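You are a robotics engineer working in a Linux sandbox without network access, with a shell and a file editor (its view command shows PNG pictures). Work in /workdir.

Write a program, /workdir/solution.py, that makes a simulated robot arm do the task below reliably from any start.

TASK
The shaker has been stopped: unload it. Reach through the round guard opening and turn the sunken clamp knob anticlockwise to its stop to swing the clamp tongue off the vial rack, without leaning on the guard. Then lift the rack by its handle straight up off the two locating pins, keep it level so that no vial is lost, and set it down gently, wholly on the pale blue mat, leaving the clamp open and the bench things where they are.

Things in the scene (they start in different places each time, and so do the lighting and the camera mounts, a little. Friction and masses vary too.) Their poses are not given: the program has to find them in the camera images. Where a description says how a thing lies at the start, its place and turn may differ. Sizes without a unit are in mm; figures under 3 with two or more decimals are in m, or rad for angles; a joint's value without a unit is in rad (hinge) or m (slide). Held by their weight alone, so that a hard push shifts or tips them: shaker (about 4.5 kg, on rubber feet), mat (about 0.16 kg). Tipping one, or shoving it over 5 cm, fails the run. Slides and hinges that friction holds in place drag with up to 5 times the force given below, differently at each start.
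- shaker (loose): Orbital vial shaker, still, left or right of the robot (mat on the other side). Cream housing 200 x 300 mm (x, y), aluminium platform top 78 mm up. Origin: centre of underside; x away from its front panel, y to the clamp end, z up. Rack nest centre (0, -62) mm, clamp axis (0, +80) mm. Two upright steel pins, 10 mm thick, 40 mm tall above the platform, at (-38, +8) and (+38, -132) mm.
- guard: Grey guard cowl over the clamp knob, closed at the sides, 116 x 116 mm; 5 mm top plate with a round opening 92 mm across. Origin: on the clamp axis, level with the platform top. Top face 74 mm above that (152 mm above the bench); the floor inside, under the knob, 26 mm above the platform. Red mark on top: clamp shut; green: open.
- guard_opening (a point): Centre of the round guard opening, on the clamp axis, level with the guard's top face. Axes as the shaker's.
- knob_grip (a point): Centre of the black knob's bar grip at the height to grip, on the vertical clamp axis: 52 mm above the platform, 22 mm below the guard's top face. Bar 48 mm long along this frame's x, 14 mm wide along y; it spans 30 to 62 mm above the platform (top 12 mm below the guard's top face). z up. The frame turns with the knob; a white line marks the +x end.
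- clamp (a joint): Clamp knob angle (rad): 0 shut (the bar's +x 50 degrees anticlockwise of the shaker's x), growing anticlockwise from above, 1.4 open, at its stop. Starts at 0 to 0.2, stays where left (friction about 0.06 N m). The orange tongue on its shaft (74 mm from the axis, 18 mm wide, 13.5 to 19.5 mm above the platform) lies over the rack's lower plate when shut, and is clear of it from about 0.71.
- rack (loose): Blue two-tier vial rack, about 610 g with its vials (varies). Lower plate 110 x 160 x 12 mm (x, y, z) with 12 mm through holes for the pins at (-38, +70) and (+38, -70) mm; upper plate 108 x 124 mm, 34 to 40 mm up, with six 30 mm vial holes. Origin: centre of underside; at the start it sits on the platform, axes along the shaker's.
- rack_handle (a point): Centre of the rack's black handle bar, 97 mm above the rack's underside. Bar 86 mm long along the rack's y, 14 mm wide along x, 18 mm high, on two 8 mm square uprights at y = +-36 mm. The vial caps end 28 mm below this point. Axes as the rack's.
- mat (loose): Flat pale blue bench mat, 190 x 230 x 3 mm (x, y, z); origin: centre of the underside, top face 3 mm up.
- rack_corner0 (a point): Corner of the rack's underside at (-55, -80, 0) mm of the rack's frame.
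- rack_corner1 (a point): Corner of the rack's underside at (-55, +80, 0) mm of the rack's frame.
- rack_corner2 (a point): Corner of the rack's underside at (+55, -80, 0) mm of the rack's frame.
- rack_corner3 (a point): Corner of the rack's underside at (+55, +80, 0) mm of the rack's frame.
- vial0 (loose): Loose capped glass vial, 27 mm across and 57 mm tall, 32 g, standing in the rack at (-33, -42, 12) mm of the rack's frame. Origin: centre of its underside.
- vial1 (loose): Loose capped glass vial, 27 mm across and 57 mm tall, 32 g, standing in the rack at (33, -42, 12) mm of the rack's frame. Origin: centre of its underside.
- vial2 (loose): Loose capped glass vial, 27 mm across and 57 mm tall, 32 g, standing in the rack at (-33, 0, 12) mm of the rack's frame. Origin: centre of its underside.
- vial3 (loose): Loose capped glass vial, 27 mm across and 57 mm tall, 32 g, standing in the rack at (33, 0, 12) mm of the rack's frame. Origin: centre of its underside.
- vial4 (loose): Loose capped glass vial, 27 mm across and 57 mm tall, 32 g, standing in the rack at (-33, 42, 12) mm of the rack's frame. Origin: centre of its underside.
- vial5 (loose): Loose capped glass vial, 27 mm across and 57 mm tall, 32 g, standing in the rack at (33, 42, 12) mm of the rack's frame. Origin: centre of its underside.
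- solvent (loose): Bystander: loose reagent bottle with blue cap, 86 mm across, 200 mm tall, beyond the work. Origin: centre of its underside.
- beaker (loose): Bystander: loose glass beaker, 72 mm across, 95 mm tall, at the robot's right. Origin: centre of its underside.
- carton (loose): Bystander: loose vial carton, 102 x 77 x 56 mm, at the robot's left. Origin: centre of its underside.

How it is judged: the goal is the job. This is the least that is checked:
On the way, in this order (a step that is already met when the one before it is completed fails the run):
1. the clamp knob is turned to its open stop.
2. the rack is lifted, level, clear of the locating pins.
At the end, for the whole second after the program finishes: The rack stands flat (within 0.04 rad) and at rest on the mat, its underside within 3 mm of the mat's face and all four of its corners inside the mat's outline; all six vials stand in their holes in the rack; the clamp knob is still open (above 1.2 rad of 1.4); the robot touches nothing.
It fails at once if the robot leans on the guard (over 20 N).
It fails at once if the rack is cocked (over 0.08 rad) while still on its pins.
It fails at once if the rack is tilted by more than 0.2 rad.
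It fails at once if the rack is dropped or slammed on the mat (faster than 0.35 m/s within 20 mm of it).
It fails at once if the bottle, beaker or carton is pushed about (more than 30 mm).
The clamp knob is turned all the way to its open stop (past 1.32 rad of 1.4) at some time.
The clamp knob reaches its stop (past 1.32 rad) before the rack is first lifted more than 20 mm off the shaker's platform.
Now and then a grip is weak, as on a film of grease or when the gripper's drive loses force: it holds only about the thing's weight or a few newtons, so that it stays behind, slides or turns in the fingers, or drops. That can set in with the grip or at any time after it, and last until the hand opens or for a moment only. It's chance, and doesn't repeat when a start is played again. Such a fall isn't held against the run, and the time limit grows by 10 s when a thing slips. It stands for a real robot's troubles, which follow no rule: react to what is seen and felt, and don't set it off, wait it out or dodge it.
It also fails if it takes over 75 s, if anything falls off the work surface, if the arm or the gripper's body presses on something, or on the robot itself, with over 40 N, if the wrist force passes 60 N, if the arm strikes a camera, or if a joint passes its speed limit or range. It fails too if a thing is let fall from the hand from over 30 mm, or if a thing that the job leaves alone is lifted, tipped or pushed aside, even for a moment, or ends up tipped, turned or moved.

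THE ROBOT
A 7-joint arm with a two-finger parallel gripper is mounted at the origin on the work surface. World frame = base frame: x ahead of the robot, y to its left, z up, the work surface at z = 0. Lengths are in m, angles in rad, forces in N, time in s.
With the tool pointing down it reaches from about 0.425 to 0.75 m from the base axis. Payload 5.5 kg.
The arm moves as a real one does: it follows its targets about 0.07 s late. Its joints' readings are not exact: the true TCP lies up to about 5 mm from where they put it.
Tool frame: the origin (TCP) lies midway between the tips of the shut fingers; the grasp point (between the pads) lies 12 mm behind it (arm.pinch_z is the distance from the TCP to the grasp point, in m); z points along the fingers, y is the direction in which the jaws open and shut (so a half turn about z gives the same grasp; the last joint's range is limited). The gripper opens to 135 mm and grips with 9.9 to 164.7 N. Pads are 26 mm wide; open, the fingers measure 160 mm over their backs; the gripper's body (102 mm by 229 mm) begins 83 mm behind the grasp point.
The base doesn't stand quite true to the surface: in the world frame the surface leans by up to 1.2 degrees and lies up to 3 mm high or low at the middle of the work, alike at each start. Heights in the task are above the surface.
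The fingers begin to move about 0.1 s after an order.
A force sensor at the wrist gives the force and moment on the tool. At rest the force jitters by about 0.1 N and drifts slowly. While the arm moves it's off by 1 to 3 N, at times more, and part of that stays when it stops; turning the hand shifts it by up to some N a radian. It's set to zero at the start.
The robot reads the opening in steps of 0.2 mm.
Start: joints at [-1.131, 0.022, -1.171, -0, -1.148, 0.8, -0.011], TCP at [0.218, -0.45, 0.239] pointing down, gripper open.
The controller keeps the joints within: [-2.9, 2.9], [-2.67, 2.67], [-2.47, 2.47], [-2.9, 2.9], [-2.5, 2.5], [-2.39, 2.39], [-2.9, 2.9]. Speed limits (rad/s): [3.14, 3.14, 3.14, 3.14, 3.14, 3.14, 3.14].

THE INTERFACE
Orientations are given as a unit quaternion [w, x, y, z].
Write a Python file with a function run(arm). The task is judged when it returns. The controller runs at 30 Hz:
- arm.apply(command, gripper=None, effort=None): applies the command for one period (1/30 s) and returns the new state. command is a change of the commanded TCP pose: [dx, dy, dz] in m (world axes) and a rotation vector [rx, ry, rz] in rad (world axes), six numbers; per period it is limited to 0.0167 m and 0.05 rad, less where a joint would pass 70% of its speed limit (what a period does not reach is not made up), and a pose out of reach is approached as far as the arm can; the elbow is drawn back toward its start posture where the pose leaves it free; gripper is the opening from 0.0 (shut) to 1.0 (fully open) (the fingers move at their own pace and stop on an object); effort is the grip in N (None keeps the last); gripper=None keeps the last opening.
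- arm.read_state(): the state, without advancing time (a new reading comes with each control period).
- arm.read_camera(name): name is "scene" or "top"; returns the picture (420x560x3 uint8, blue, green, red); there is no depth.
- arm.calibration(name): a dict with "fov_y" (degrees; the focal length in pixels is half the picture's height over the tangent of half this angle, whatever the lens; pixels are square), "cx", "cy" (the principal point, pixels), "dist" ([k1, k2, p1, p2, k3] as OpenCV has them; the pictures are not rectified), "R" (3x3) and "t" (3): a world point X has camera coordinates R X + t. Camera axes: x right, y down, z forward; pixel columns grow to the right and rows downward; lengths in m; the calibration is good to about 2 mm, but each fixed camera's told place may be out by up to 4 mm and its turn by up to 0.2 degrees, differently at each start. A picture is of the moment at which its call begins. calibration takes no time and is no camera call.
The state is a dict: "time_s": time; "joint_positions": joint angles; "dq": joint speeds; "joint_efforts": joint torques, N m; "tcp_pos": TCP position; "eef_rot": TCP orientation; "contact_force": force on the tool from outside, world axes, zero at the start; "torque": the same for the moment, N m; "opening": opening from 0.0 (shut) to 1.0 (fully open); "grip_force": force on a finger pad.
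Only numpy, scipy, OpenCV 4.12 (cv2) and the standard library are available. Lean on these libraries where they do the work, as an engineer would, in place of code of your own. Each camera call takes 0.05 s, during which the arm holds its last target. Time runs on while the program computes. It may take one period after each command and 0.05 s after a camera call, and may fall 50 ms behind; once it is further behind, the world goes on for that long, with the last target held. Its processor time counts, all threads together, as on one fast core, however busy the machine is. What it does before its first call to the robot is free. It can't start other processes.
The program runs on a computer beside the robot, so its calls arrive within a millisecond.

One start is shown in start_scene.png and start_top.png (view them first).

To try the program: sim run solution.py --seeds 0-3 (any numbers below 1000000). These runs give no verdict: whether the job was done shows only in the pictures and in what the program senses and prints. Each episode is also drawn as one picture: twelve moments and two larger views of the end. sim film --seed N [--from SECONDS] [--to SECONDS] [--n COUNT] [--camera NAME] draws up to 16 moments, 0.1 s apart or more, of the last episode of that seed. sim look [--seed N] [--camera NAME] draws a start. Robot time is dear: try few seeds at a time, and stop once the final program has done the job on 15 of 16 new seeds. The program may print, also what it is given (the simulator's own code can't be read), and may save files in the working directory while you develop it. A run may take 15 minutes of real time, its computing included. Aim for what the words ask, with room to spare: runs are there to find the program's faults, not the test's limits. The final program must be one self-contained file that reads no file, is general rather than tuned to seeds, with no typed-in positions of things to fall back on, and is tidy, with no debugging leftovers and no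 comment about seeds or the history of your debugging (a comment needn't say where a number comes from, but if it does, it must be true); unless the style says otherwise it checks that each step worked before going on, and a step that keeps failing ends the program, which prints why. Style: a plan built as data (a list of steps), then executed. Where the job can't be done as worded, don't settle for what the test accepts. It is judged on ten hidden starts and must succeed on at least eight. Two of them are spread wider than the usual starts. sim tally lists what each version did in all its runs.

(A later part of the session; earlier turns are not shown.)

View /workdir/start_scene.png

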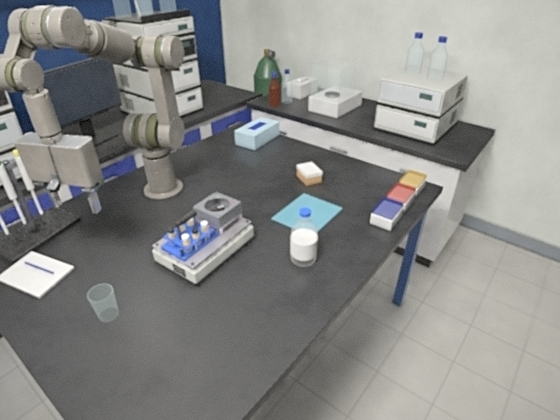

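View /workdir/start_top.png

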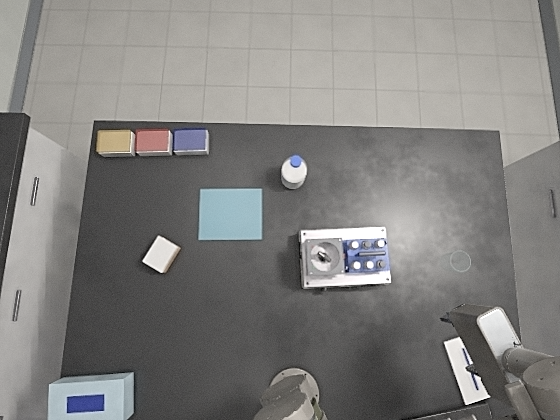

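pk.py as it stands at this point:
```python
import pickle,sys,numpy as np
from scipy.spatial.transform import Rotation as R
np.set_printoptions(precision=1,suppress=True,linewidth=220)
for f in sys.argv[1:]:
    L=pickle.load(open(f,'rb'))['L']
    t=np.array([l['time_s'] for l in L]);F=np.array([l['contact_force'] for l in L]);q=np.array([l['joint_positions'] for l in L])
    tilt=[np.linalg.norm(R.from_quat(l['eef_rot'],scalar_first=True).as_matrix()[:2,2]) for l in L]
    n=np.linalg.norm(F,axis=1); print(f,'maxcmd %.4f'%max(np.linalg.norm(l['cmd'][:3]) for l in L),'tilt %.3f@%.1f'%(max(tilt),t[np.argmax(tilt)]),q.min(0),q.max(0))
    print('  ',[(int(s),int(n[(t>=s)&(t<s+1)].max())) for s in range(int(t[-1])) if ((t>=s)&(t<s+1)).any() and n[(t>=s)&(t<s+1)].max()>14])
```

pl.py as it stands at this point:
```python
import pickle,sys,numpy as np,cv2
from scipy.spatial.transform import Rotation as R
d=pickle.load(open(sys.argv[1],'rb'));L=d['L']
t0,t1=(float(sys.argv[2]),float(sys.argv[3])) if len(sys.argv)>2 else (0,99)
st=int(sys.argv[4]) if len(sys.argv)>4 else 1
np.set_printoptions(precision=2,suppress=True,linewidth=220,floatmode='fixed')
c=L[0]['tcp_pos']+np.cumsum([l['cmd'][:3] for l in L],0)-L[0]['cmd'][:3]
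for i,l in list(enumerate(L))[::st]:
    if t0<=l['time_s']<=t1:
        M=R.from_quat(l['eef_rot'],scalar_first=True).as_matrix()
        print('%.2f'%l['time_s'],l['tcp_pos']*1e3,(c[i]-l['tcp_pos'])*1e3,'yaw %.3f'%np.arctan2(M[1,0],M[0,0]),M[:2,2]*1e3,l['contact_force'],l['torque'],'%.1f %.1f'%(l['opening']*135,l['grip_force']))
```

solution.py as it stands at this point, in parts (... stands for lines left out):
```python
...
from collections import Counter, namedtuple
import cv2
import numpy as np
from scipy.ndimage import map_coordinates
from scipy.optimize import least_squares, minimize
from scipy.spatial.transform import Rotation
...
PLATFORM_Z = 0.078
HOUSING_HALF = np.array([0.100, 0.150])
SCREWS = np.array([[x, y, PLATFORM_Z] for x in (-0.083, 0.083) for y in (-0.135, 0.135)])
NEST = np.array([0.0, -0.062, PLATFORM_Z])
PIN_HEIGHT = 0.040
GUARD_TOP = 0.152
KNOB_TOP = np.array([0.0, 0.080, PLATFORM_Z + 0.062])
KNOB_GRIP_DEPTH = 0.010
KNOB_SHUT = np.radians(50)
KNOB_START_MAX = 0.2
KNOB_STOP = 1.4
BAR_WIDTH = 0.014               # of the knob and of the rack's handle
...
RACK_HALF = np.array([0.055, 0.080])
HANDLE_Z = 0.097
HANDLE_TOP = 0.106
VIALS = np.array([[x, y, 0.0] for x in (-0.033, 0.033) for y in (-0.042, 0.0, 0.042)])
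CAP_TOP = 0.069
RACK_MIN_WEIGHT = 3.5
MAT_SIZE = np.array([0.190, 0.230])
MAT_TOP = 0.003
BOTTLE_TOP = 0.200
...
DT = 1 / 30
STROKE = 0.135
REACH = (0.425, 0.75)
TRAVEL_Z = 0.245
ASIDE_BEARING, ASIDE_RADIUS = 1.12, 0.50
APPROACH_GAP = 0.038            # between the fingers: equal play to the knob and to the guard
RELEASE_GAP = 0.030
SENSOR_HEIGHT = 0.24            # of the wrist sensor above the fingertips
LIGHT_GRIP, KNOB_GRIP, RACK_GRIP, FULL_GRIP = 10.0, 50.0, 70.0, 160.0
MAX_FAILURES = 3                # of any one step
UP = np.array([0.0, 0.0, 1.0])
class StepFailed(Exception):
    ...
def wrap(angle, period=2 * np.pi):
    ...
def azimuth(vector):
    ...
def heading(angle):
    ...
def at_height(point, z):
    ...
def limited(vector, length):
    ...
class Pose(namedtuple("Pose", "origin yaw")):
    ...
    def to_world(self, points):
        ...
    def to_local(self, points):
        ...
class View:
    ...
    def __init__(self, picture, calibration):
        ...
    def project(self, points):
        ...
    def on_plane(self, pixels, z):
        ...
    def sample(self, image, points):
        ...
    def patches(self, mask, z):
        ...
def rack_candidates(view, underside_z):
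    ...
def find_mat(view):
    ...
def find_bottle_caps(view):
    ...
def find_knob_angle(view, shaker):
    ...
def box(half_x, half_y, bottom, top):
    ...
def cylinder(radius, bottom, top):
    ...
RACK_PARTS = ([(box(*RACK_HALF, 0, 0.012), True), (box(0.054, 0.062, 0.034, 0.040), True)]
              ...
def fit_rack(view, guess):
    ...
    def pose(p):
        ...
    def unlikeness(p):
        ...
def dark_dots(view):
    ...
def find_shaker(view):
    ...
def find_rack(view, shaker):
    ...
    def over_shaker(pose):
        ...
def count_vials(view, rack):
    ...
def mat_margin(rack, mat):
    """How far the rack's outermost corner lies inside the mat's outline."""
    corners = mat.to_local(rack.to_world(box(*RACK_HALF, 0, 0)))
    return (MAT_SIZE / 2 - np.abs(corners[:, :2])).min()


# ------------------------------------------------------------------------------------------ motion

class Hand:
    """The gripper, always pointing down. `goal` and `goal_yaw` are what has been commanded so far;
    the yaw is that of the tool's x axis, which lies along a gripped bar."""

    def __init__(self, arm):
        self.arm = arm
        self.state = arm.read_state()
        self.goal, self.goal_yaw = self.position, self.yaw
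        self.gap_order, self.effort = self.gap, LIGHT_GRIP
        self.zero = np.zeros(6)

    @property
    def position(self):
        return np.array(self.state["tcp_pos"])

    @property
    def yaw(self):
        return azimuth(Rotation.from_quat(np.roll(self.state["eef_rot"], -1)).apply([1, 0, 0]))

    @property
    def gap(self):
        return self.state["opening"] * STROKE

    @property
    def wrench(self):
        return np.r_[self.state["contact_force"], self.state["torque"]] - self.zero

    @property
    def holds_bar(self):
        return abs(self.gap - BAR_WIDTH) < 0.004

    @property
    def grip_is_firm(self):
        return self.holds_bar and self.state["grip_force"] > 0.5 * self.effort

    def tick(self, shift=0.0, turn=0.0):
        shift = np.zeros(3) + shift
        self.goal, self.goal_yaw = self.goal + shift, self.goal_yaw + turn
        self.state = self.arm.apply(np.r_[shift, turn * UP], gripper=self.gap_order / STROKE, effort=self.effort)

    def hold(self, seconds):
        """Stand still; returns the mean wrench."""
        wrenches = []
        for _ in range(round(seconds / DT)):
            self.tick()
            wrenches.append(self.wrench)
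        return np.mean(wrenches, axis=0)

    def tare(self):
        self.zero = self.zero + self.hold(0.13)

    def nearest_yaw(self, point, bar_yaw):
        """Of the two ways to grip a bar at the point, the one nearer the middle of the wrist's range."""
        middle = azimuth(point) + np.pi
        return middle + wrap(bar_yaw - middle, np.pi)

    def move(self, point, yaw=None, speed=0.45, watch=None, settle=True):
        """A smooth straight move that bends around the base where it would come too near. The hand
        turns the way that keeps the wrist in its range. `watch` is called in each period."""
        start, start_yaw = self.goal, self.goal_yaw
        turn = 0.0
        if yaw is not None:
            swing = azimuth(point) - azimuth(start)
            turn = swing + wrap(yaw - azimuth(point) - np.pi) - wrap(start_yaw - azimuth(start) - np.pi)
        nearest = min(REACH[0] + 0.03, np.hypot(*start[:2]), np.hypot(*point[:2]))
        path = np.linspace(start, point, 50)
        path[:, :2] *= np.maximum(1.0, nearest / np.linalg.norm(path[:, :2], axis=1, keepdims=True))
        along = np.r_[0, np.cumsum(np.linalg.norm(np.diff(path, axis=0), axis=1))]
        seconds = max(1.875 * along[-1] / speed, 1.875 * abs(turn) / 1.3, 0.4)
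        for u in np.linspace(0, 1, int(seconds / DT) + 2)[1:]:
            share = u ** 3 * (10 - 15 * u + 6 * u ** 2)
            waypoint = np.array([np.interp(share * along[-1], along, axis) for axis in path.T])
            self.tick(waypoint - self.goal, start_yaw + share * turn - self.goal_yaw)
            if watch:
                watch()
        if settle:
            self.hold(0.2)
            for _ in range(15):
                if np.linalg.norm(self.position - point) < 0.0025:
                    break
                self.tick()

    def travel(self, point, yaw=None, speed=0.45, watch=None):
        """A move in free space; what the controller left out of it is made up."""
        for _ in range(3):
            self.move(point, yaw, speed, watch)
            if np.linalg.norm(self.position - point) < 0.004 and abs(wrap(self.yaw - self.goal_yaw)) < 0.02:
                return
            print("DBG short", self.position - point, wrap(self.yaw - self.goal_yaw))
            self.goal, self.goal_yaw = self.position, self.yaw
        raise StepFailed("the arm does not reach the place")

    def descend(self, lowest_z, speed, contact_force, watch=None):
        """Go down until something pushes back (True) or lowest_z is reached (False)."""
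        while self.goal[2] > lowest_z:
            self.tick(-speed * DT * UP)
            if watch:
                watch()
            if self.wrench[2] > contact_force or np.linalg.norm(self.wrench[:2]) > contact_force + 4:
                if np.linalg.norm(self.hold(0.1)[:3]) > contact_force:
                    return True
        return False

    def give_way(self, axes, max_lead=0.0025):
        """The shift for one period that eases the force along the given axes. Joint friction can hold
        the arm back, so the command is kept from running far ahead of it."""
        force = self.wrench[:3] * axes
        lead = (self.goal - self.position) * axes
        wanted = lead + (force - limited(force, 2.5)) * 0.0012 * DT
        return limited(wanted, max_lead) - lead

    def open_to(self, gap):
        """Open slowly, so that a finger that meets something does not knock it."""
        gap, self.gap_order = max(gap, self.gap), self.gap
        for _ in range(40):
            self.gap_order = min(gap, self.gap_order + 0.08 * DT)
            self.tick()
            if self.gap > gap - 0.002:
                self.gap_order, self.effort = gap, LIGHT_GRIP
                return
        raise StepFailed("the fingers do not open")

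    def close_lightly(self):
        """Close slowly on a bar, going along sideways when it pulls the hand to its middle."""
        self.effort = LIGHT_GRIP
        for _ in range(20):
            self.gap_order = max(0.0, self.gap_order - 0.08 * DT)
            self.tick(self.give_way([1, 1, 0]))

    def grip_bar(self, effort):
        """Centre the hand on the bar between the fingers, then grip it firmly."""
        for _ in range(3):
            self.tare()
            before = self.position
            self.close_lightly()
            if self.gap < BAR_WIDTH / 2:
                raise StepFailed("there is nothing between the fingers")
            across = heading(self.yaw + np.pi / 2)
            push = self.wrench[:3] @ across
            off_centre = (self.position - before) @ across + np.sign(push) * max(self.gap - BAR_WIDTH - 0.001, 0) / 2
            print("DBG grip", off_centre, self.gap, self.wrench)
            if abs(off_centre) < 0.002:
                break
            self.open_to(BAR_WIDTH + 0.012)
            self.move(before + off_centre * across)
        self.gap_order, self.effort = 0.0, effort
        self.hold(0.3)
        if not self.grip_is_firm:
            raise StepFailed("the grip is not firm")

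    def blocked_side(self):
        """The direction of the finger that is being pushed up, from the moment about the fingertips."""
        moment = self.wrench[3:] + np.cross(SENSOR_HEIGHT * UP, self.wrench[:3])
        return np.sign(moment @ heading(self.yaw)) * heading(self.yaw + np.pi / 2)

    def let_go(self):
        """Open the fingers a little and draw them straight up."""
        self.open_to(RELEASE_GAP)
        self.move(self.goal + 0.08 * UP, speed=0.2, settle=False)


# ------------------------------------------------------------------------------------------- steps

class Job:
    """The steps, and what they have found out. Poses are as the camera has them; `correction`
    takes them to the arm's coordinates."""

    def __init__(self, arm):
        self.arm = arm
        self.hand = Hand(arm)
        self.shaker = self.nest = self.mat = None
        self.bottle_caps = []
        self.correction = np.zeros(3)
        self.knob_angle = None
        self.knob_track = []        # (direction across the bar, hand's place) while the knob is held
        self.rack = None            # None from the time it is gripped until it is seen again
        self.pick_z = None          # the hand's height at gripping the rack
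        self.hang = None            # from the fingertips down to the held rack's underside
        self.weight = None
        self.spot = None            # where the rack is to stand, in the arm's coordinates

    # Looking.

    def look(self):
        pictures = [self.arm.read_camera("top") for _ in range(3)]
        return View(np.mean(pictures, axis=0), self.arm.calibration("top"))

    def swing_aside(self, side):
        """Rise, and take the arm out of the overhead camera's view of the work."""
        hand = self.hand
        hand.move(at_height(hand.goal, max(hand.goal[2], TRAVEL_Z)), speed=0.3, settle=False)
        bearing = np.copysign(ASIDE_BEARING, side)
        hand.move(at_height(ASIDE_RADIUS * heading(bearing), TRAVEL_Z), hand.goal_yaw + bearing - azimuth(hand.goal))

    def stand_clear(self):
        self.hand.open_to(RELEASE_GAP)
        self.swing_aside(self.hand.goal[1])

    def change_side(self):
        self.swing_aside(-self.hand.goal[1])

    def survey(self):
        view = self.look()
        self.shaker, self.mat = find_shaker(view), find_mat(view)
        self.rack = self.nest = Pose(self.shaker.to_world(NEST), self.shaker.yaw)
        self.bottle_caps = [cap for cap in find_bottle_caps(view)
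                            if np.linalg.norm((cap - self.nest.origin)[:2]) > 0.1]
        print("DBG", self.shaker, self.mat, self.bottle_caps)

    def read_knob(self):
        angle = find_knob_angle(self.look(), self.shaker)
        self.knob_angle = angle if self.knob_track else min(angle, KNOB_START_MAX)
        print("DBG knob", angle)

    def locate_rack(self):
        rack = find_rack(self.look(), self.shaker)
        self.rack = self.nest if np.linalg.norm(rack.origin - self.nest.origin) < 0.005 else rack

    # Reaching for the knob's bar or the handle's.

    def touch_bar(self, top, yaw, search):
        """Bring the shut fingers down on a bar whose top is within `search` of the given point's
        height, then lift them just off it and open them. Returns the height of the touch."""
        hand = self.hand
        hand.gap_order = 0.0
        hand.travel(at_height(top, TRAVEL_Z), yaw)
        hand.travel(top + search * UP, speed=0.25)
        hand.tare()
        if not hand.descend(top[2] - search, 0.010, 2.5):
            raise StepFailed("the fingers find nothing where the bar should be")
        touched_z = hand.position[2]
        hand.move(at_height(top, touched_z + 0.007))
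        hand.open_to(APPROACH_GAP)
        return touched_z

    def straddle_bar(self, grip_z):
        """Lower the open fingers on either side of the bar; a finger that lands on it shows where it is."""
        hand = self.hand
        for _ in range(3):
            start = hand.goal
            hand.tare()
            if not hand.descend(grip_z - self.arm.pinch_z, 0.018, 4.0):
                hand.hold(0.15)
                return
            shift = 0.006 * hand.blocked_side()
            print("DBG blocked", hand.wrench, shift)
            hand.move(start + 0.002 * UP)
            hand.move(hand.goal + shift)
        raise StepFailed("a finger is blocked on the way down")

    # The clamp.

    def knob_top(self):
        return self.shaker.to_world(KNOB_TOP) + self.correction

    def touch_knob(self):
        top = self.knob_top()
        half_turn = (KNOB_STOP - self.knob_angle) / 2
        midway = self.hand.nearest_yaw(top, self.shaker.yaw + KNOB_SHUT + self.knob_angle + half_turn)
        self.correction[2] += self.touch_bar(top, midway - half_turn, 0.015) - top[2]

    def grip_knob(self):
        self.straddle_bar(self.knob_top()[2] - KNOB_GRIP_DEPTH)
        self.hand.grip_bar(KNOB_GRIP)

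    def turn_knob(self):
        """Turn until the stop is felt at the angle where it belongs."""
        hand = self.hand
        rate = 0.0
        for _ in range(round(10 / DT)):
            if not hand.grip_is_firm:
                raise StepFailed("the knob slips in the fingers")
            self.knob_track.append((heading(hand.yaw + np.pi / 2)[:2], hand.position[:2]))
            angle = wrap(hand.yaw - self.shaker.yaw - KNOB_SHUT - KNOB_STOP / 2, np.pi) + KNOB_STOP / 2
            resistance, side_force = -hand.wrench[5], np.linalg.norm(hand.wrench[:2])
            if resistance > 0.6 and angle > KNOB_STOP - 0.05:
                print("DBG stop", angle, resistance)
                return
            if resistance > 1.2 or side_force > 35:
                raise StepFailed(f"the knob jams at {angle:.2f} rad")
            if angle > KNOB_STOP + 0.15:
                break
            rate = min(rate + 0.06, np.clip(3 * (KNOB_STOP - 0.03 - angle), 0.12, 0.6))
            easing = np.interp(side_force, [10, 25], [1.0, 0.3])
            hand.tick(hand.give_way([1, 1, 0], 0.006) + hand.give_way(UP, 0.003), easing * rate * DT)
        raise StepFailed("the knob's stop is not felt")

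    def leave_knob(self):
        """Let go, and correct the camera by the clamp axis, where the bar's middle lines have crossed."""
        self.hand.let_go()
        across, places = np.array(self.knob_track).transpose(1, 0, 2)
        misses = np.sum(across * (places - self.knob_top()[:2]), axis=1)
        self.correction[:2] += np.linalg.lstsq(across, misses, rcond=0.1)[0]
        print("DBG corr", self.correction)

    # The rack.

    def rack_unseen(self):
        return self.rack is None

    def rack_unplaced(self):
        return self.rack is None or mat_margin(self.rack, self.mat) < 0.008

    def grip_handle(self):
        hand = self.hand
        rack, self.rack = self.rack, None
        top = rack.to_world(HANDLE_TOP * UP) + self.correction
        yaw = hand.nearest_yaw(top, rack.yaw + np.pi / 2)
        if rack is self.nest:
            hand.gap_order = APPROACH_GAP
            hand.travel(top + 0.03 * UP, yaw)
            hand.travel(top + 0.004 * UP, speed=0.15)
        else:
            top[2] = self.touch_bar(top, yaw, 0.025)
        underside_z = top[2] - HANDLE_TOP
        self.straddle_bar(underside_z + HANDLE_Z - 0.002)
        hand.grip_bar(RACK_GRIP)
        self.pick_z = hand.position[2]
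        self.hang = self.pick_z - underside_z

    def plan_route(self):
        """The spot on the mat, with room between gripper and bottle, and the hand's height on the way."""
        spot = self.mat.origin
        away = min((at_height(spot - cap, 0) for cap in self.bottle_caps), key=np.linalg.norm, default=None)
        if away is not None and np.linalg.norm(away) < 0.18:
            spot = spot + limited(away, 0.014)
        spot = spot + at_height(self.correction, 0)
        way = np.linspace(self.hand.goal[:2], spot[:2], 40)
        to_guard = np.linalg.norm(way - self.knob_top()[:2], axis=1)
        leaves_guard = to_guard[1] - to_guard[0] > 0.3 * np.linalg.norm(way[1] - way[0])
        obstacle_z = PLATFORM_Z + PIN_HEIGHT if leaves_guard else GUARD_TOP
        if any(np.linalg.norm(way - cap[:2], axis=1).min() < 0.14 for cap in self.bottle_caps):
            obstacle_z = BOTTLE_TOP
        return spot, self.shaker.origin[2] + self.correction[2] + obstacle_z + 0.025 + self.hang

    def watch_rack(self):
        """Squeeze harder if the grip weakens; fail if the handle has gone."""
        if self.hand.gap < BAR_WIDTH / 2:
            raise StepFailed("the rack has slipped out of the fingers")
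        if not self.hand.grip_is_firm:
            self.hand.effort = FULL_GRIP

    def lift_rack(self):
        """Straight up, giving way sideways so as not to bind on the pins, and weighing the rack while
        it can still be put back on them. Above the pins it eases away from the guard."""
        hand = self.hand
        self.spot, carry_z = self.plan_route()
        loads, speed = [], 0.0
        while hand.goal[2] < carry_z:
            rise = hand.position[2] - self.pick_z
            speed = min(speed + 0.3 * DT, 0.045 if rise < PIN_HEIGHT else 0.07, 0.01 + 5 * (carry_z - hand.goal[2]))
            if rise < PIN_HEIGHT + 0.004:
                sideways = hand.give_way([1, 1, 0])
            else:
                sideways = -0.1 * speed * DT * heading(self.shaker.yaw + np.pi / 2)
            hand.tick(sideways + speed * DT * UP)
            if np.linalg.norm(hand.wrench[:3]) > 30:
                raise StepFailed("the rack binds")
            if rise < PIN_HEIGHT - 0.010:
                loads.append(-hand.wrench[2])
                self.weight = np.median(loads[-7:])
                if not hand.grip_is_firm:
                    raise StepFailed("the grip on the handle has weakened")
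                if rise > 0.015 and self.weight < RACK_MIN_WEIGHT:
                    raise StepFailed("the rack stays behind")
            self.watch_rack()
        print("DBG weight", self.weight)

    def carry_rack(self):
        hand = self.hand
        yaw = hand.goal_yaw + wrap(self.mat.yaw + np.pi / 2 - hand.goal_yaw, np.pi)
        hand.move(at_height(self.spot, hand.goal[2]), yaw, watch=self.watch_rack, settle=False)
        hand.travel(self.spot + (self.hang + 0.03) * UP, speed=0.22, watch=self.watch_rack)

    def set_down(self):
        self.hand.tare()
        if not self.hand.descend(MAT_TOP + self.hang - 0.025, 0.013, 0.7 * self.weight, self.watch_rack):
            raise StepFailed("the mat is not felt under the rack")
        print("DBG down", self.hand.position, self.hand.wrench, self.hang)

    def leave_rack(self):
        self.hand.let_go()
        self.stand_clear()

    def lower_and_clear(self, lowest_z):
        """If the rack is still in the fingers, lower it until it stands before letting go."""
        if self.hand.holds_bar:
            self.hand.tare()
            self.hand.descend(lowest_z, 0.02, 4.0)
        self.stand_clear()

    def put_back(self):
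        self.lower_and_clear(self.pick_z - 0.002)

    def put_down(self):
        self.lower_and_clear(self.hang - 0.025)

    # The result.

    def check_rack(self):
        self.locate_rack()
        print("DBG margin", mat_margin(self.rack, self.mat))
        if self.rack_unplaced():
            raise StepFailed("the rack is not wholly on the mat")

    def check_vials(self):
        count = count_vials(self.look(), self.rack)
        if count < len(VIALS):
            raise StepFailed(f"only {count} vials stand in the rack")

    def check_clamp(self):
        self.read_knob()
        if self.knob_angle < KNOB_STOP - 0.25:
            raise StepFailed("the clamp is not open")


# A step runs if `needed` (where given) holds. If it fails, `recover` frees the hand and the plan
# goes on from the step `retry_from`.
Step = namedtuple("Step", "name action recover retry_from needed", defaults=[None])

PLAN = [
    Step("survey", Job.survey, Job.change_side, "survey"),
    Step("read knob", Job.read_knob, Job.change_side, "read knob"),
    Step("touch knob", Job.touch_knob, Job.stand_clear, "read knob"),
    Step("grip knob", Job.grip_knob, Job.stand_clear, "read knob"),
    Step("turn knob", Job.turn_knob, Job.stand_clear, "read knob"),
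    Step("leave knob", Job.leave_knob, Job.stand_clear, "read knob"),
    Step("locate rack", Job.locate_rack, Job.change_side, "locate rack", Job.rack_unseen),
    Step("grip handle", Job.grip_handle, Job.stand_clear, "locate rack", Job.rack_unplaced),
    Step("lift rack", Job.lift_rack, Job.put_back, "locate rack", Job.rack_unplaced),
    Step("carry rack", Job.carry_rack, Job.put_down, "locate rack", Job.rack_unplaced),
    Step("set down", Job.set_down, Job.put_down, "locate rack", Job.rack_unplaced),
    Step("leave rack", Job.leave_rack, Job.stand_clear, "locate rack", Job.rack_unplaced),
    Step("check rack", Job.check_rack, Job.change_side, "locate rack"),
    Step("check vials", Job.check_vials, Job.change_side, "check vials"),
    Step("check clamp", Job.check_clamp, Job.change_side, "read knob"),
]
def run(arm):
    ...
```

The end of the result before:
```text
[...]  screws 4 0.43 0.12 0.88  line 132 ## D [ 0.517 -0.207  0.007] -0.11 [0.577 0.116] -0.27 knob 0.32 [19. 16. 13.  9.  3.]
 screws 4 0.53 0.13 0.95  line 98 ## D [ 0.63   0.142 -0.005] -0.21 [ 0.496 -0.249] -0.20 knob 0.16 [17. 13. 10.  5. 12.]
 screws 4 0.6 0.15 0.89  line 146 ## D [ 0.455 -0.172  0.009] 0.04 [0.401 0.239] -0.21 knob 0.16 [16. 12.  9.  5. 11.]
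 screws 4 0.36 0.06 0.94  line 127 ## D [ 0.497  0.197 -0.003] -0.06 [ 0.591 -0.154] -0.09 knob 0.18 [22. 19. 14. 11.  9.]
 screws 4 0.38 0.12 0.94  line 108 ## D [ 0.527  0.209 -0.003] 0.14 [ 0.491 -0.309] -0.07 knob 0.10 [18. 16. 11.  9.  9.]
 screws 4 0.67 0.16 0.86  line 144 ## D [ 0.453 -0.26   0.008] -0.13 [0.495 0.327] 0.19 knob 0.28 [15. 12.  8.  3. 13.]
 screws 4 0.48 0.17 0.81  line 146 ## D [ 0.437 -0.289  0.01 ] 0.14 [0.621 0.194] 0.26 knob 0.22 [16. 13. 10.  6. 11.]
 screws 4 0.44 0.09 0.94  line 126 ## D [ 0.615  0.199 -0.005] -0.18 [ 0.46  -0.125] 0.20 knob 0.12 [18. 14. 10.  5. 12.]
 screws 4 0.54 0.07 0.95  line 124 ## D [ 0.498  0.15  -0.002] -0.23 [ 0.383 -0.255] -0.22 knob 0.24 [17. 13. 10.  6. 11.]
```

```bash
cd /workdir; sed -i '/DBG screws/d;/DBG line/d' solution.py; cat > inj.py <<'E'

_S=dict(step=None,n=0,done=set(),job=None)
def _wrapstep(st):
    def act(job):
        _S.update(step=st.name,n=0,job=job)
        if st.name=='touch knob' and 'offset' in FAULT and 'offset' not in _S['done']:
            _S['done'].add('offset'); job.correction[:2]+=OFFSET*heading(job.shaker.yaw+KNOB_SHUT+.1+np.pi/2)[:2]
        st.action(job)
    return st._replace(action=act)
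PLAN=[_wrapstep(s) for s in PLAN]
_apply=_Rec.apply
def _ap(s,c,gripper=None,effort=None):
    _S['n']+=1; fake=False
    for name,(step,n0,n1,f) in FAULT.items():
        if name=='offset' or name in _S['done']: continue
        if _S['step']==step and n0<=_S['n']:
            _S['on']=name
            if _S['n']>=n1: _S['done'].add(name)
            elif gripper<0.1: gripper=0.017/0.135; fake=f
        elif _S.get('on')==name: _S['done'].add(name)
    st=_apply(s,c,gripper,effort)
    if fake: st=dict(st,opening=0.0137/0.135,grip_force=effort)
    return st
_Rec.apply=_ap
E
t(){ (cat solution.py log.py; echo "$2"; cat inj.py) > dev$1.py; sim run dev$1.py --seeds $1 | sed 's/np.float64//g;s/Pose(origin=array//g;s/DBG //' > o$1.txt; }
t 20 "FAULT={'k':('turn knob',25,45,False),'r':('lift rack',1,30,True)}"
t 21 "FAULT={'d':('carry rack',40,48,False)}"
t 22 "OFFSET=0.014;FAULT={'offset':(0,0,0,0),'r':('lift rack',20,23,False)}"
cat o20.txt o21.txt o22.txt
```

```text
seed 20: ran (57.78 s, 0.86 s of it while the program computed)
  peaks (forces smoothed over 0.04 s; joint_speed as a share of its limit): {'wrist_N': 37.05, 'joint_speed': 0.64}
  printed:
    survey 0.0
    ([ 0.4651, -0.1994,  0.0126]), yaw=(0.01262816264365263)) ([0.5976, 0.1172, 0.003 ]), yaw=(0.2933206623298683)) [array([ 0.8824, -0.0921,  0.2   ])]
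    read knob 0.0
    knob 0.18000000000000044
    touch knob 0.0
    grip knob 7.52
    grip -0.002024279292046912 0.016357613199171353 [ 0.098  -0.1465 -2.5839 -0.0984  0.0381 -0.2335]
    grip 0.0013429039704662906 0.016357613199171353 [-0.0458  4.7157 -0.9694  1.1396 -0.0115 -0.2321]
    turn knob 12.18
    turn knob failed: the knob slips in the fingers
    read knob 16.15
    knob 0.6400000000000008
    touch knob 16.15
    grip knob 22.17
    grip -0.003347133837844089 0.015404742527374964 [ 2.5631  3.8992 20.9236  0.9492 -0.7163 -0.2355]
    grip -1.7733938793926686e-06 0.015404742527374964 [ 0.561   3.6158 -0.1101  0.8818 -0.1777 -0.2094]
    turn knob 26.83
    stop 1.4315371389092764 0.6565416979493401
    leave knob 29.17
    corr [ 0.0036  0.0024 -0.0081]
    grip handle 30.27
    grip 3.788025370375086e-06 0.01397543651968038 [ 0.1228 -0.0276 -0.2334 -0.0279 -0.0866 -0.0046]
    lift rack 35.07
    lift rack failed: the rack stays behind
    locate rack 38.63
    rack 0.8703476190567017 ([ 0.4654, -0.2621,  0.0906]), yaw=(0.012138204065883423))
    grip handle 38.63
    grip -1.58541011599647e-05 0.01397543651968038 [ 0.3841 -0.2762 -0.3662 -0.0519 -0.1819  0.0122]
    lift rack 43.95
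    weight 6.5752402768999225
    carry rack 45.95
    set down 49.12
    down [0.6015 0.1192 0.0849] [-2.7007 -0.5447 13.6041  0.0684  0.7454 -0.0014] 0.08346770617462008
    leave rack 51.88
    check rack 55.88
    rack 0.9227741956710815 ([0.5973, 0.114 , 0.003 ]), yaw=(0.2875474677160156))
    margin 0.031693942394971655
    check vials 55.88
    check clamp 55.88
    knob 1.3600000000000014
    done: the rack stands on the mat with its vials, and the clamp is open
    logs/224405546.pkl
seed 20 drawn, picture: /workdir/pics/film_27_20.png
1 run
seed 21: ran (43.39 s, 0.47 s of it while the program computed)
  peaks (forces smoothed over 0.04 s; joint_speed as a share of its limit): {'wrist_N': 22.8, 'joint_speed': 0.31}
  printed:
    survey 0.0
    ([ 0.5659,  0.1621, -0.001 ]), yaw=(-0.2050726222301691)) ([ 0.4139, -0.2842,  0.003 ]), yaw=(-0.24070129301132326)) [array([0.7457, 0.0654, 0.2   ])]
    read knob 0.0
    knob 0.04000000000000031
    touch knob 0.0
    grip knob 8.03
    grip 0.001224900766008838 0.014451871855578573 [-0.3516 -1.011   0.061  -0.3156  0.0785 -0.2216]
    turn knob 10.99
    stop 1.4223840677665949 0.661266202629416
    leave knob 14.29
    corr [-0.0006 -0.0021  0.0001]
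    grip handle 15.39
    grip 8.441285598820536e-06 0.01397543651968038 [ 0.0473  0.2938 -0.1616  0.0145 -0.0803  0.0327]
    lift rack 20.19
    weight 6.708895115064409
    carry rack 21.73
    carry rack failed: the rack has slipped out of the fingers
    locate rack 25.62
    rack 0.781764030456543 ([ 0.4183, -0.2969,  0.003 ]), yaw=(-0.21664227262779223))
    check rack 25.62
    rack 0.7813733220100403 ([ 0.4183, -0.2969,  0.003 ]), yaw=(-0.21834909163929384))
    margin 0.02245956059081046
    check vials 25.62
    check vials failed: only 1 vials stand in the rack
    check vials 31.52
    check vials failed: only 1 vials stand in the rack
    check vials 36.81
    check vials failed: only 1 vials stand in the rack
    giving up: check vials keeps failing
    logs/224507727.pkl
seed 21 drawn, picture: /workdir/pics/film_28_21.png
1 run
seed 22: ran (47.62 s, 0.12 s of it while the program computed)
  peaks (forces smoothed over 0.04 s; joint_speed as a share of its limit): {'wrist_N': 21.18, 'joint_speed': 0.52}
  printed:
    survey 0.0
    ([ 0.5942, -0.0614,  0.0058]), yaw=(0.07728303225800426)) ([0.4608, 0.2242, 0.003 ]), yaw=(0.20058350092939725)) [array([ 0.7706, -0.0952,  0.2   ])]
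    read knob 0.0
    knob 0.20000000000000046
    touch knob 0.0
    grip knob 7.45
    blocked [-5.3762  1.7731  8.3714  0.4593  1.7009 -0.0519] [-0.0055  0.0025  0.    ]
    blocked [-1.5381  0.6507 10.4505  0.1992  0.7181 -0.0375] [-0.0055  0.0024  0.    ]
    blocked [-1.9214  0.492  10.9574  0.1944  0.7903 -0.0129] [-0.0055  0.0024  0.    ]
    grip knob failed: a finger is blocked on the way down
    read knob 15.45
    knob 0.30000000000000054
    touch knob 15.45
    grip knob 22.13
    blocked [-5.8121  0.8873  7.9636  0.2471  1.7681 -0.0216] [-0.0055  0.0025  0.    ]
    blocked [-1.633   0.1174 10.6245  0.087   0.7384 -0.0113] [-0.0055  0.0025  0.    ]
    blocked [-1.5613  0.3732 10.711   0.1844  0.7241  0.0005] [-0.0055  0.0025  0.    ]
    grip knob failed: a finger is blocked on the way down
    read knob 30.63
    knob 0.30000000000000054
    touch knob 30.63
    grip knob 37.32
    blocked [-6.2081  0.487   8.4048  0.0901  1.8813 -0.0087] [-0.0055  0.0025  0.    ]
    blocked [-1.8686  0.0003 10.7906  0.0869  0.7987 -0.0034] [-0.0055  0.0025  0.    ]
    blocked [-1.2432 -3.8359 10.4852 -0.9314  0.6169  0.1125] [-0.0055  0.0025  0.    ]
    grip knob failed: a finger is blocked on the way down
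    giving up: grip knob keeps failing
    logs/224587088.pkl
seed 22 drawn, picture: /workdir/pics/film_29_22.png
1 run
```

View /workdir/pics/film_28_21.png

```bash
cd /workdir; python3 pk.py logs/224405546.pkl;  python3 pl.py logs/224587088.pkl 6.2 11 3; python3 pl.py logs/224507727.pkl 22.8 23.6; python3 - <<'E'
import pickle,cv2,numpy as np
d=pickle.load(open('logs/224507727.pkl','rb'))
im=np.mean([i[2] for i in d['I'][6:9]],0).astype(np.uint8)
cv2.imwrite('m.png',cv2.resize(im[210:320,310:430],None,fx=7,fy=7,interpolation=cv2.INTER_CUBIC))
E
```

View /workdir/m.png

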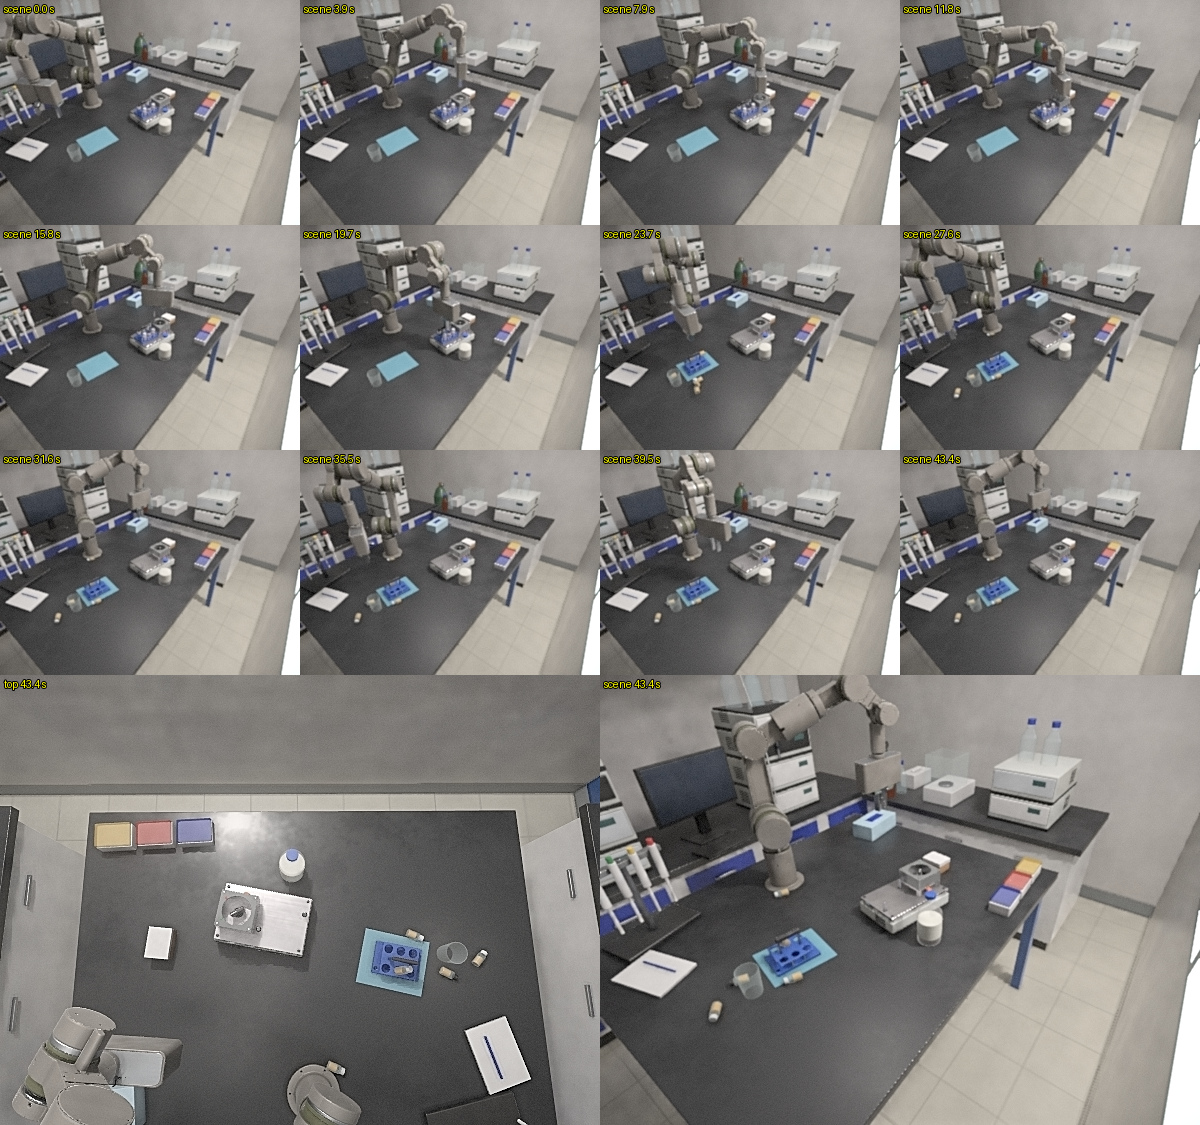

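```text
logs/224405546.pkl maxcmd 0.0149 tilt 0.012@3.4 [-1.1 -0.1 -1.5 -0.  -1.2  0.6 -0. ] [ 1.1  0.4 -0.8  0.  -1.   1.   1.8]
   [(12, 15), (13, 17), (24, 21), (28, 14), (29, 14), (36, 37)]
6.25 [576.23  25.01 142.48] [-0.35  0.29 -1.44] yaw 1.150 [1.08 0.10] [-2.47  1.48 11.33] [ 0.01  0.47 -0.02] 0.5 5.6
6.35 [576.23  25.00 142.50] [-0.35  0.31  0.83] yaw 1.150 [1.10 0.08] [-2.53  1.44 11.51] [ 0.02  0.47 -0.02] 0.5 5.6
6.45 [576.30  25.00 142.60] [-0.41  0.30  4.35] yaw 1.150 [1.22 0.13] [-3.88  1.25  6.39] [ 0.02  0.81 -0.02] 0.5 3.2
6.55 [577.92  25.05 144.69] [-2.03  0.26  4.54] yaw 1.150 [4.84 0.23] [0.23 1.48 0.01] [ 0.04 -0.11 -0.01] 0.5 0.0
6.65 [577.66  25.05 147.42] [-1.78  0.26  2.06] yaw 1.150 [3.90 0.19] [-0.35  0.78  0.51] [ 0.03 -0.02 -0.01] 0.5 0.0
6.75 [577.66  25.06 148.73] [-1.78  0.24  0.75] yaw 1.150 [3.80 0.20] [-0.47  1.07  0.05] [ 0.04 -0.02 -0.00] 0.5 0.0
6.85 [577.72  25.05 149.51] [-1.84  0.25 -0.03] yaw 1.150 [3.85 0.20] [-0.19  0.83 -0.19] [ 0.02 -0.01 -0.00] 0.5 0.0
6.95 [577.37  25.03 149.95] [-1.49  0.27 -0.47] yaw 1.150 [3.17 0.17] [0.06 1.18 0.09] [ 0.03 -0.02 -0.01] 1.7 0.0
7.05 [576.73  25.03 150.10] [-0.84  0.28 -0.61] yaw 1.150 [1.86 0.13] [-0.38  1.12 -0.16] [ 0.03 -0.01  0.00] 8.6 0.0
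7.15 [576.54  25.02 150.21] [-0.65  0.28 -0.73] yaw 1.150 [1.46 0.13] [-0.31  1.17  0.21] [ 0.03 -0.02  0.01] 16.4 0.0
7.25 [576.38  25.01 150.29] [-0.49  0.30 -0.81] yaw 1.150 [1.15 0.10] [-0.31  1.15  0.02] [ 0.06 -0.02  0.00] 24.3 0.0
7.35 [576.77  24.90 150.51] [-0.88  0.41 -1.03] yaw 1.150 [ 2.02 -0.03] [11.31 -6.57 -3.90] [-1.82 -3.11  0.22] 32.2 5.5
7.45 [577.26  24.86 150.91] [-1.38  0.45 -1.43] yaw 1.150 [ 3.09 -0.07] [16.29 -9.60 -8.05] [-2.73 -4.46  0.32] 36.4 7.6
7.55 [577.26  24.88 150.93] [-1.37  0.43 -1.45] yaw 1.150 [ 3.10 -0.07] [16.04 -9.58 -8.05] [-2.72 -4.49  0.32] 37.6 7.7
7.65 [577.26  24.88 150.92] [-1.38  0.42 -2.64] yaw 1.150 [ 3.11 -0.04] [16.02 -9.54 -8.07] [-2.71 -4.46  0.31] 37.8 7.6
7.75 [577.27  24.85 150.93] [-1.38  0.46 -4.45] yaw 1.150 [ 3.12 -0.09] [16.11 -9.60 -8.09] [-2.72 -4.47  0.32] 37.8 7.6
7.85 [577.53  24.89 150.91] [-1.65  0.41 -6.23] yaw 1.150 [ 3.80 -0.03] [11.33 -8.33 -5.77] [-2.36 -3.19  0.30] 37.8 5.4
7.95 [577.74  24.91 150.51] [-1.86  0.39 -6.43] yaw 1.150 [4.37 0.03] [10.18 -7.48  0.60] [-2.18 -2.68  0.28] 37.8 4.9
8.05 [577.78  24.91 150.47] [-1.89  0.40 -6.17] yaw 1.150 [ 4.45 -0.01] [10.10 -7.56  0.31] [-2.17 -2.67  0.29] 37.8 4.9
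8.15 [577.78  24.91 150.48] [-1.90  0.40 -4.25] yaw 1.150 [4.47 0.03] [10.10 -7.49  0.40] [-2.18 -2.66  0.28] 37.8 4.9
8.25 [577.78  24.93 150.48] [-1.90  0.38 -1.15] yaw 1.150 [4.47 0.04] [10.12 -7.47  0.21] [-2.20 -2.67  0.27] 37.8 4.9
8.35 [578.19  25.06 151.52] [-2.30  0.25 -0.25] yaw 1.150 [5.38 0.22] [ 4.29  0.06 -4.63] [-0.21 -1.29  0.02] 38.0 2.1
8.45 [577.89  25.08 152.41] [-2.00  0.23 -0.93] yaw 1.150 [4.59 0.24] [ 4.43  0.98 -4.80] [-0.04 -1.42 -0.00] 38.0 2.4
8.55 [577.74  25.04 152.43] [-1.85  0.26 -0.95] yaw 1.150 [4.21 0.19] [ 4.85  0.93 -5.15] [-0.03 -1.57 -0.03] 38.0 2.6
8.65 [577.73  25.05 152.45] [-1.87  0.27 -0.97] yaw 1.150 [4.21 0.21] [ 4.92  0.74 -5.14] [-0.04 -1.58 -0.01] 38.0 2.6
8.75 [577.72  25.32 152.43] [-2.78  0.41 -0.95] yaw 1.150 [4.17 0.17] [ 4.78 -1.01 -4.76] [-0.53 -1.56  0.08] 38.0 2.5
8.85 [577.20  25.85 152.73] [-4.45  0.86 -1.25] yaw 1.150 [3.79 0.10] [ 9.43 -3.64 -7.60] [-1.16 -2.70  0.13] 38.0 4.4
8.95 [574.24  27.08 154.38] [-3.37  0.47 -2.90] yaw 1.150 [2.02 0.13] [0.46 1.16 0.42] [ 0.06 -0.01 -0.01] 38.0 0.0
9.05 [571.21  27.76 154.01] [-0.80 -0.01 -2.53] yaw 1.150 [-1.12  0.01] [2.29 0.60 3.19] [-0.06 -0.66  0.00] 38.0 1.6
9.15 [570.55  27.81 153.98] [-0.14 -0.05 -2.50] yaw 1.150 [-1.19  0.03] [6.24 1.54 6.67] [ 0.14 -1.55 -0.04] 38.0 3.4
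9.25 [570.29  27.80 153.94] [ 0.12 -0.04 -2.46] yaw 1.150 [-1.37  0.02] [6.17 1.52 6.68] [ 0.16 -1.46 -0.05] 38.0 3.3
9.35 [570.26  27.77 153.96] [ 0.15 -0.02 -2.48] yaw 1.150 [-1.35  0.01] [6.52 1.26 6.38] [ 0.14 -1.42 -0.04] 38.0 3.1
9.45 [570.23  27.80 153.87] [ 0.18 -0.05 -3.59] yaw 1.150 [-1.31  0.02] [ 6.73  1.78 12.61] [ 0.26 -1.42 -0.07] 38.0 6.2
9.55 [570.28  27.80 153.84] [ 0.13 -0.04 -3.56] yaw 1.150 [-0.69  0.03] [ 4.65  2.05 16.93] [ 0.34 -0.75 -0.08] 38.0 8.4
9.65 [570.30  27.81 153.86] [ 0.11 -0.05 -3.30] yaw 1.150 [-0.58  0.06] [ 4.56  1.87 16.05] [ 0.32 -0.78 -0.07] 38.0 8.0
9.75 [570.28  27.79 153.85] [ 0.13 -0.03 -2.20] yaw 1.150 [-0.62  0.04] [ 4.57  1.83 15.91] [ 0.31 -0.80 -0.09] 38.0 7.9
9.85 [570.28  27.79 153.86] [ 0.13 -0.03 -0.93] yaw 1.150 [-0.61  0.04] [ 4.58  1.95 15.58] [ 0.30 -0.83 -0.08] 38.0 7.7
9.95 [570.31  27.80 153.86] [ 0.10 -0.04 -0.39] yaw 1.150 [-0.56  0.04] [ 4.65  1.88 15.39] [ 0.31 -0.82 -0.07] 38.0 7.7
10.05 [570.28  27.81 153.85] [ 0.13 -0.05 -0.37] yaw 1.150 [-0.60  0.05] [ 4.57  1.82 15.53] [ 0.32 -0.82 -0.07] 38.0 7.7
10.15 [570.28  27.78 153.85] [ 0.13 -0.03 -0.37] yaw 1.150 [-0.62  0.03] [ 4.62  1.82 15.34] [ 0.29 -0.82 -0.08] 38.0 7.7
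10.25 [570.28  27.80 153.85] [-0.03  0.03 -0.37] yaw 1.150 [-0.62  0.05] [ 4.76  2.02 15.41] [ 0.31 -0.82 -0.07] 38.0 7.7
10.35 [569.98  27.85 154.17] [-1.17  0.62 -0.69] yaw 1.150 [-0.63  0.04] [ 0.27  0.26 -0.18] [-0.03 -0.13  0.01] 38.0 0.1
10.45 [566.89  28.65 154.45] [-0.37  0.84 -0.97] yaw 1.150 [-3.71 -0.07] [-0.26  1.43  0.01] [ 0.03 -0.03  0.00] 38.0 0.0
10.55 [563.79  29.55 154.36] [ 1.30  0.59 -0.88] yaw 1.150 [-5.92 -0.19] [-1.09  1.13 -0.14] [0.04 0.05 0.01] 38.0 0.0
10.65 [563.98  30.01 154.32] [ 0.95  0.20 -0.83] yaw 1.150 [-3.01 -0.06] [-0.33  1.18  0.10] [ 0.05 -0.02 -0.02] 38.0 0.0
10.75 [564.28  30.04 154.15] [ 0.65  0.16 -0.67] yaw 1.150 [-1.98 -0.00] [-0.37  1.03  0.05] [ 0.04 -0.02 -0.02] 38.0 0.0
10.85 [564.50  30.04 154.08] [ 0.43  0.16 -0.60] yaw 1.150 [-1.38  0.02] [-0.32  0.99  0.16] [ 0.03 -0.00 -0.00] 38.0 0.0
10.95 [564.56  30.06 154.07] [ 0.37  0.15 -0.59] yaw 1.150 [-1.17  0.02] [-0.78  1.10  0.69] [ 0.03  0.15 -0.01] 38.0 0.3
22.82 [ 456.68 -163.26  226.49] [ -7.25 -23.40  -0.74] yaw -1.801 [-5.92  1.23] [-2.39 -2.74 -6.37] [-0.20 -0.03  0.03] 13.7 69.9
22.86 [ 452.05 -175.74  226.48] [ -6.82 -22.55  -0.73] yaw -1.803 [-5.83  1.40] [-1.29 -1.27 -5.30] [-0.32 -0.23  0.04] 13.7 69.9
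22.89 [ 447.21 -187.65  226.48] [ -5.98 -21.68  -0.73] yaw -1.804 [-5.84  1.54] [-2.77 -1.38 -5.97] [-0.29 -0.08  0.04] 13.7 69.9
22.93 [ 442.33 -198.88  226.47] [ -4.86 -20.84  -0.72] yaw -1.805 [-5.82  1.69] [-2.32 -3.19 -7.36] [-0.32 -0.09  0.05] 13.7 69.9
22.96 [ 437.46 -209.36  226.44] [ -3.50 -20.05  -0.69] yaw -1.806 [-5.89  1.89] [-2.59 -2.57 -5.14] [-0.31  0.02  0.05] 13.7 69.9
22.99 [ 432.92 -219.20  226.16] [ -2.20 -19.16  -0.41] yaw -1.807 [-6.35  2.28] [-3.22 -2.56 -6.59] [-0.27  0.11  0.04] 13.7 69.9
23.02 [ 428.92 -228.45  225.89] [ -1.17 -18.09  -0.14] yaw -1.808 [-6.63  2.61] [-4.52 -1.81 -6.36] [-0.19  0.26  0.02] 13.7 69.9
23.06 [ 425.75 -237.30  225.74] [ -0.67 -16.62   0.01] yaw -1.809 [-5.98  2.37] [-4.19 -1.99 -5.81] [-0.24  0.12  0.03] 13.7 69.9
23.09 [ 423.27 -245.61  225.71] [ -0.56 -14.88   0.04] yaw -1.810 [-4.63  1.71] [-3.33 -2.42 -4.82] [-0.28  0.07  0.03] 13.7 69.9
23.12 [ 421.25 -253.28  225.77] [ -0.63 -12.96  -0.02] yaw -1.811 [-2.98  0.78] [-1.80 -2.70 -4.81] [-0.32  0.00  0.04] 13.7 69.9
23.16 [ 419.56 -260.21  225.93] [ -0.72 -10.97  -0.18] yaw -1.811 [-1.24 -0.33] [-1.81 -2.13  0.60] [-0.20 -0.05  0.03] 15.2 0.0
23.19 [ 417.99 -266.19  226.22] [-0.66 -9.14 -0.47] yaw -1.812 [ 0.09 -1.15] [-1.98 -2.09  0.72] [-0.19 -0.05  0.04] 16.0 0.0
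23.23 [ 416.29 -271.11  226.42] [-0.18 -7.59 -0.68] yaw -1.812 [ 0.36 -1.34] [-3.41 -0.52 -0.01] [-0.16 -0.00  0.04] 16.5 0.0
23.26 [ 414.82 -275.21  226.56] [ 0.33 -6.14 -0.81] yaw -1.812 [ 0.25 -1.26] [-3.57 -1.16  0.32] [-0.15  0.02  0.04] 16.8 0.0
23.29 [ 413.70 -278.56  226.61] [ 0.73 -4.77 -0.86] yaw -1.813 [ 0.01 -1.12] [-3.06 -1.54  0.59] [-0.14  0.02  0.03] 16.8 0.0
23.32 [ 413.01 -281.27  226.65] [ 0.92 -3.45 -0.90] yaw -1.813 [ 0.01 -1.10] [-2.93 -1.62 -0.18] [-0.12  0.00  0.02] 17.0 0.0
23.36 [ 412.59 -283.37  226.65] [ 1.03 -2.23 -0.90] yaw -1.813 [ 0.05 -1.13] [-2.31 -1.62 -0.13] [-0.13 -0.02  0.03] 17.0 0.0
23.39 [ 412.39 -284.84  226.60] [ 1.05 -1.23 -0.85] yaw -1.813 [ 0.07 -1.13] [-2.30 -1.24  0.12] [-0.11 -0.04  0.02] 17.0 0.0
23.43 [ 412.32 -285.78  226.57] [ 1.06 -0.47 -0.82] yaw -1.813 [ 0.03 -1.08] [-1.70 -0.82 -0.43] [-0.09 -0.05  0.03] 14.8 0.0
23.46 [ 412.31 -286.30  226.53] [ 1.06  0.03 -0.78] yaw -1.812 [-0.11 -0.99] [-1.72 -0.86  0.06] [-0.08 -0.06  0.03] 10.2 0.0
23.49 [ 412.40 -286.54  226.46] [ 0.97  0.27 -0.76] yaw -1.812 [-0.24 -0.92] [-2.06 -0.88  0.08] [-0.05 -0.05  0.05] 5.2 0.0
23.52 [ 412.51 -286.62  226.43] [ 0.86  0.35 -0.73] yaw -1.812 [-0.32 -0.85] [-1.77 -0.42  0.12] [ 0.00 -0.07  0.02] 2.5 0.0
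23.56 [ 412.61 -286.67  226.38] [ 0.76  0.40 -0.68] yaw -1.812 [-0.40 -0.80] [-1.76 -0.49  0.06] [-0.03 -0.06  0.05] 1.3 0.0
23.59 [ 412.68 -286.70  226.33] [ 0.69  0.43 -0.62] yaw -1.812 [-0.48 -0.71] [-1.93 -0.49  0.13] [-0.02 -0.04  0.04] 0.6 0.0
```

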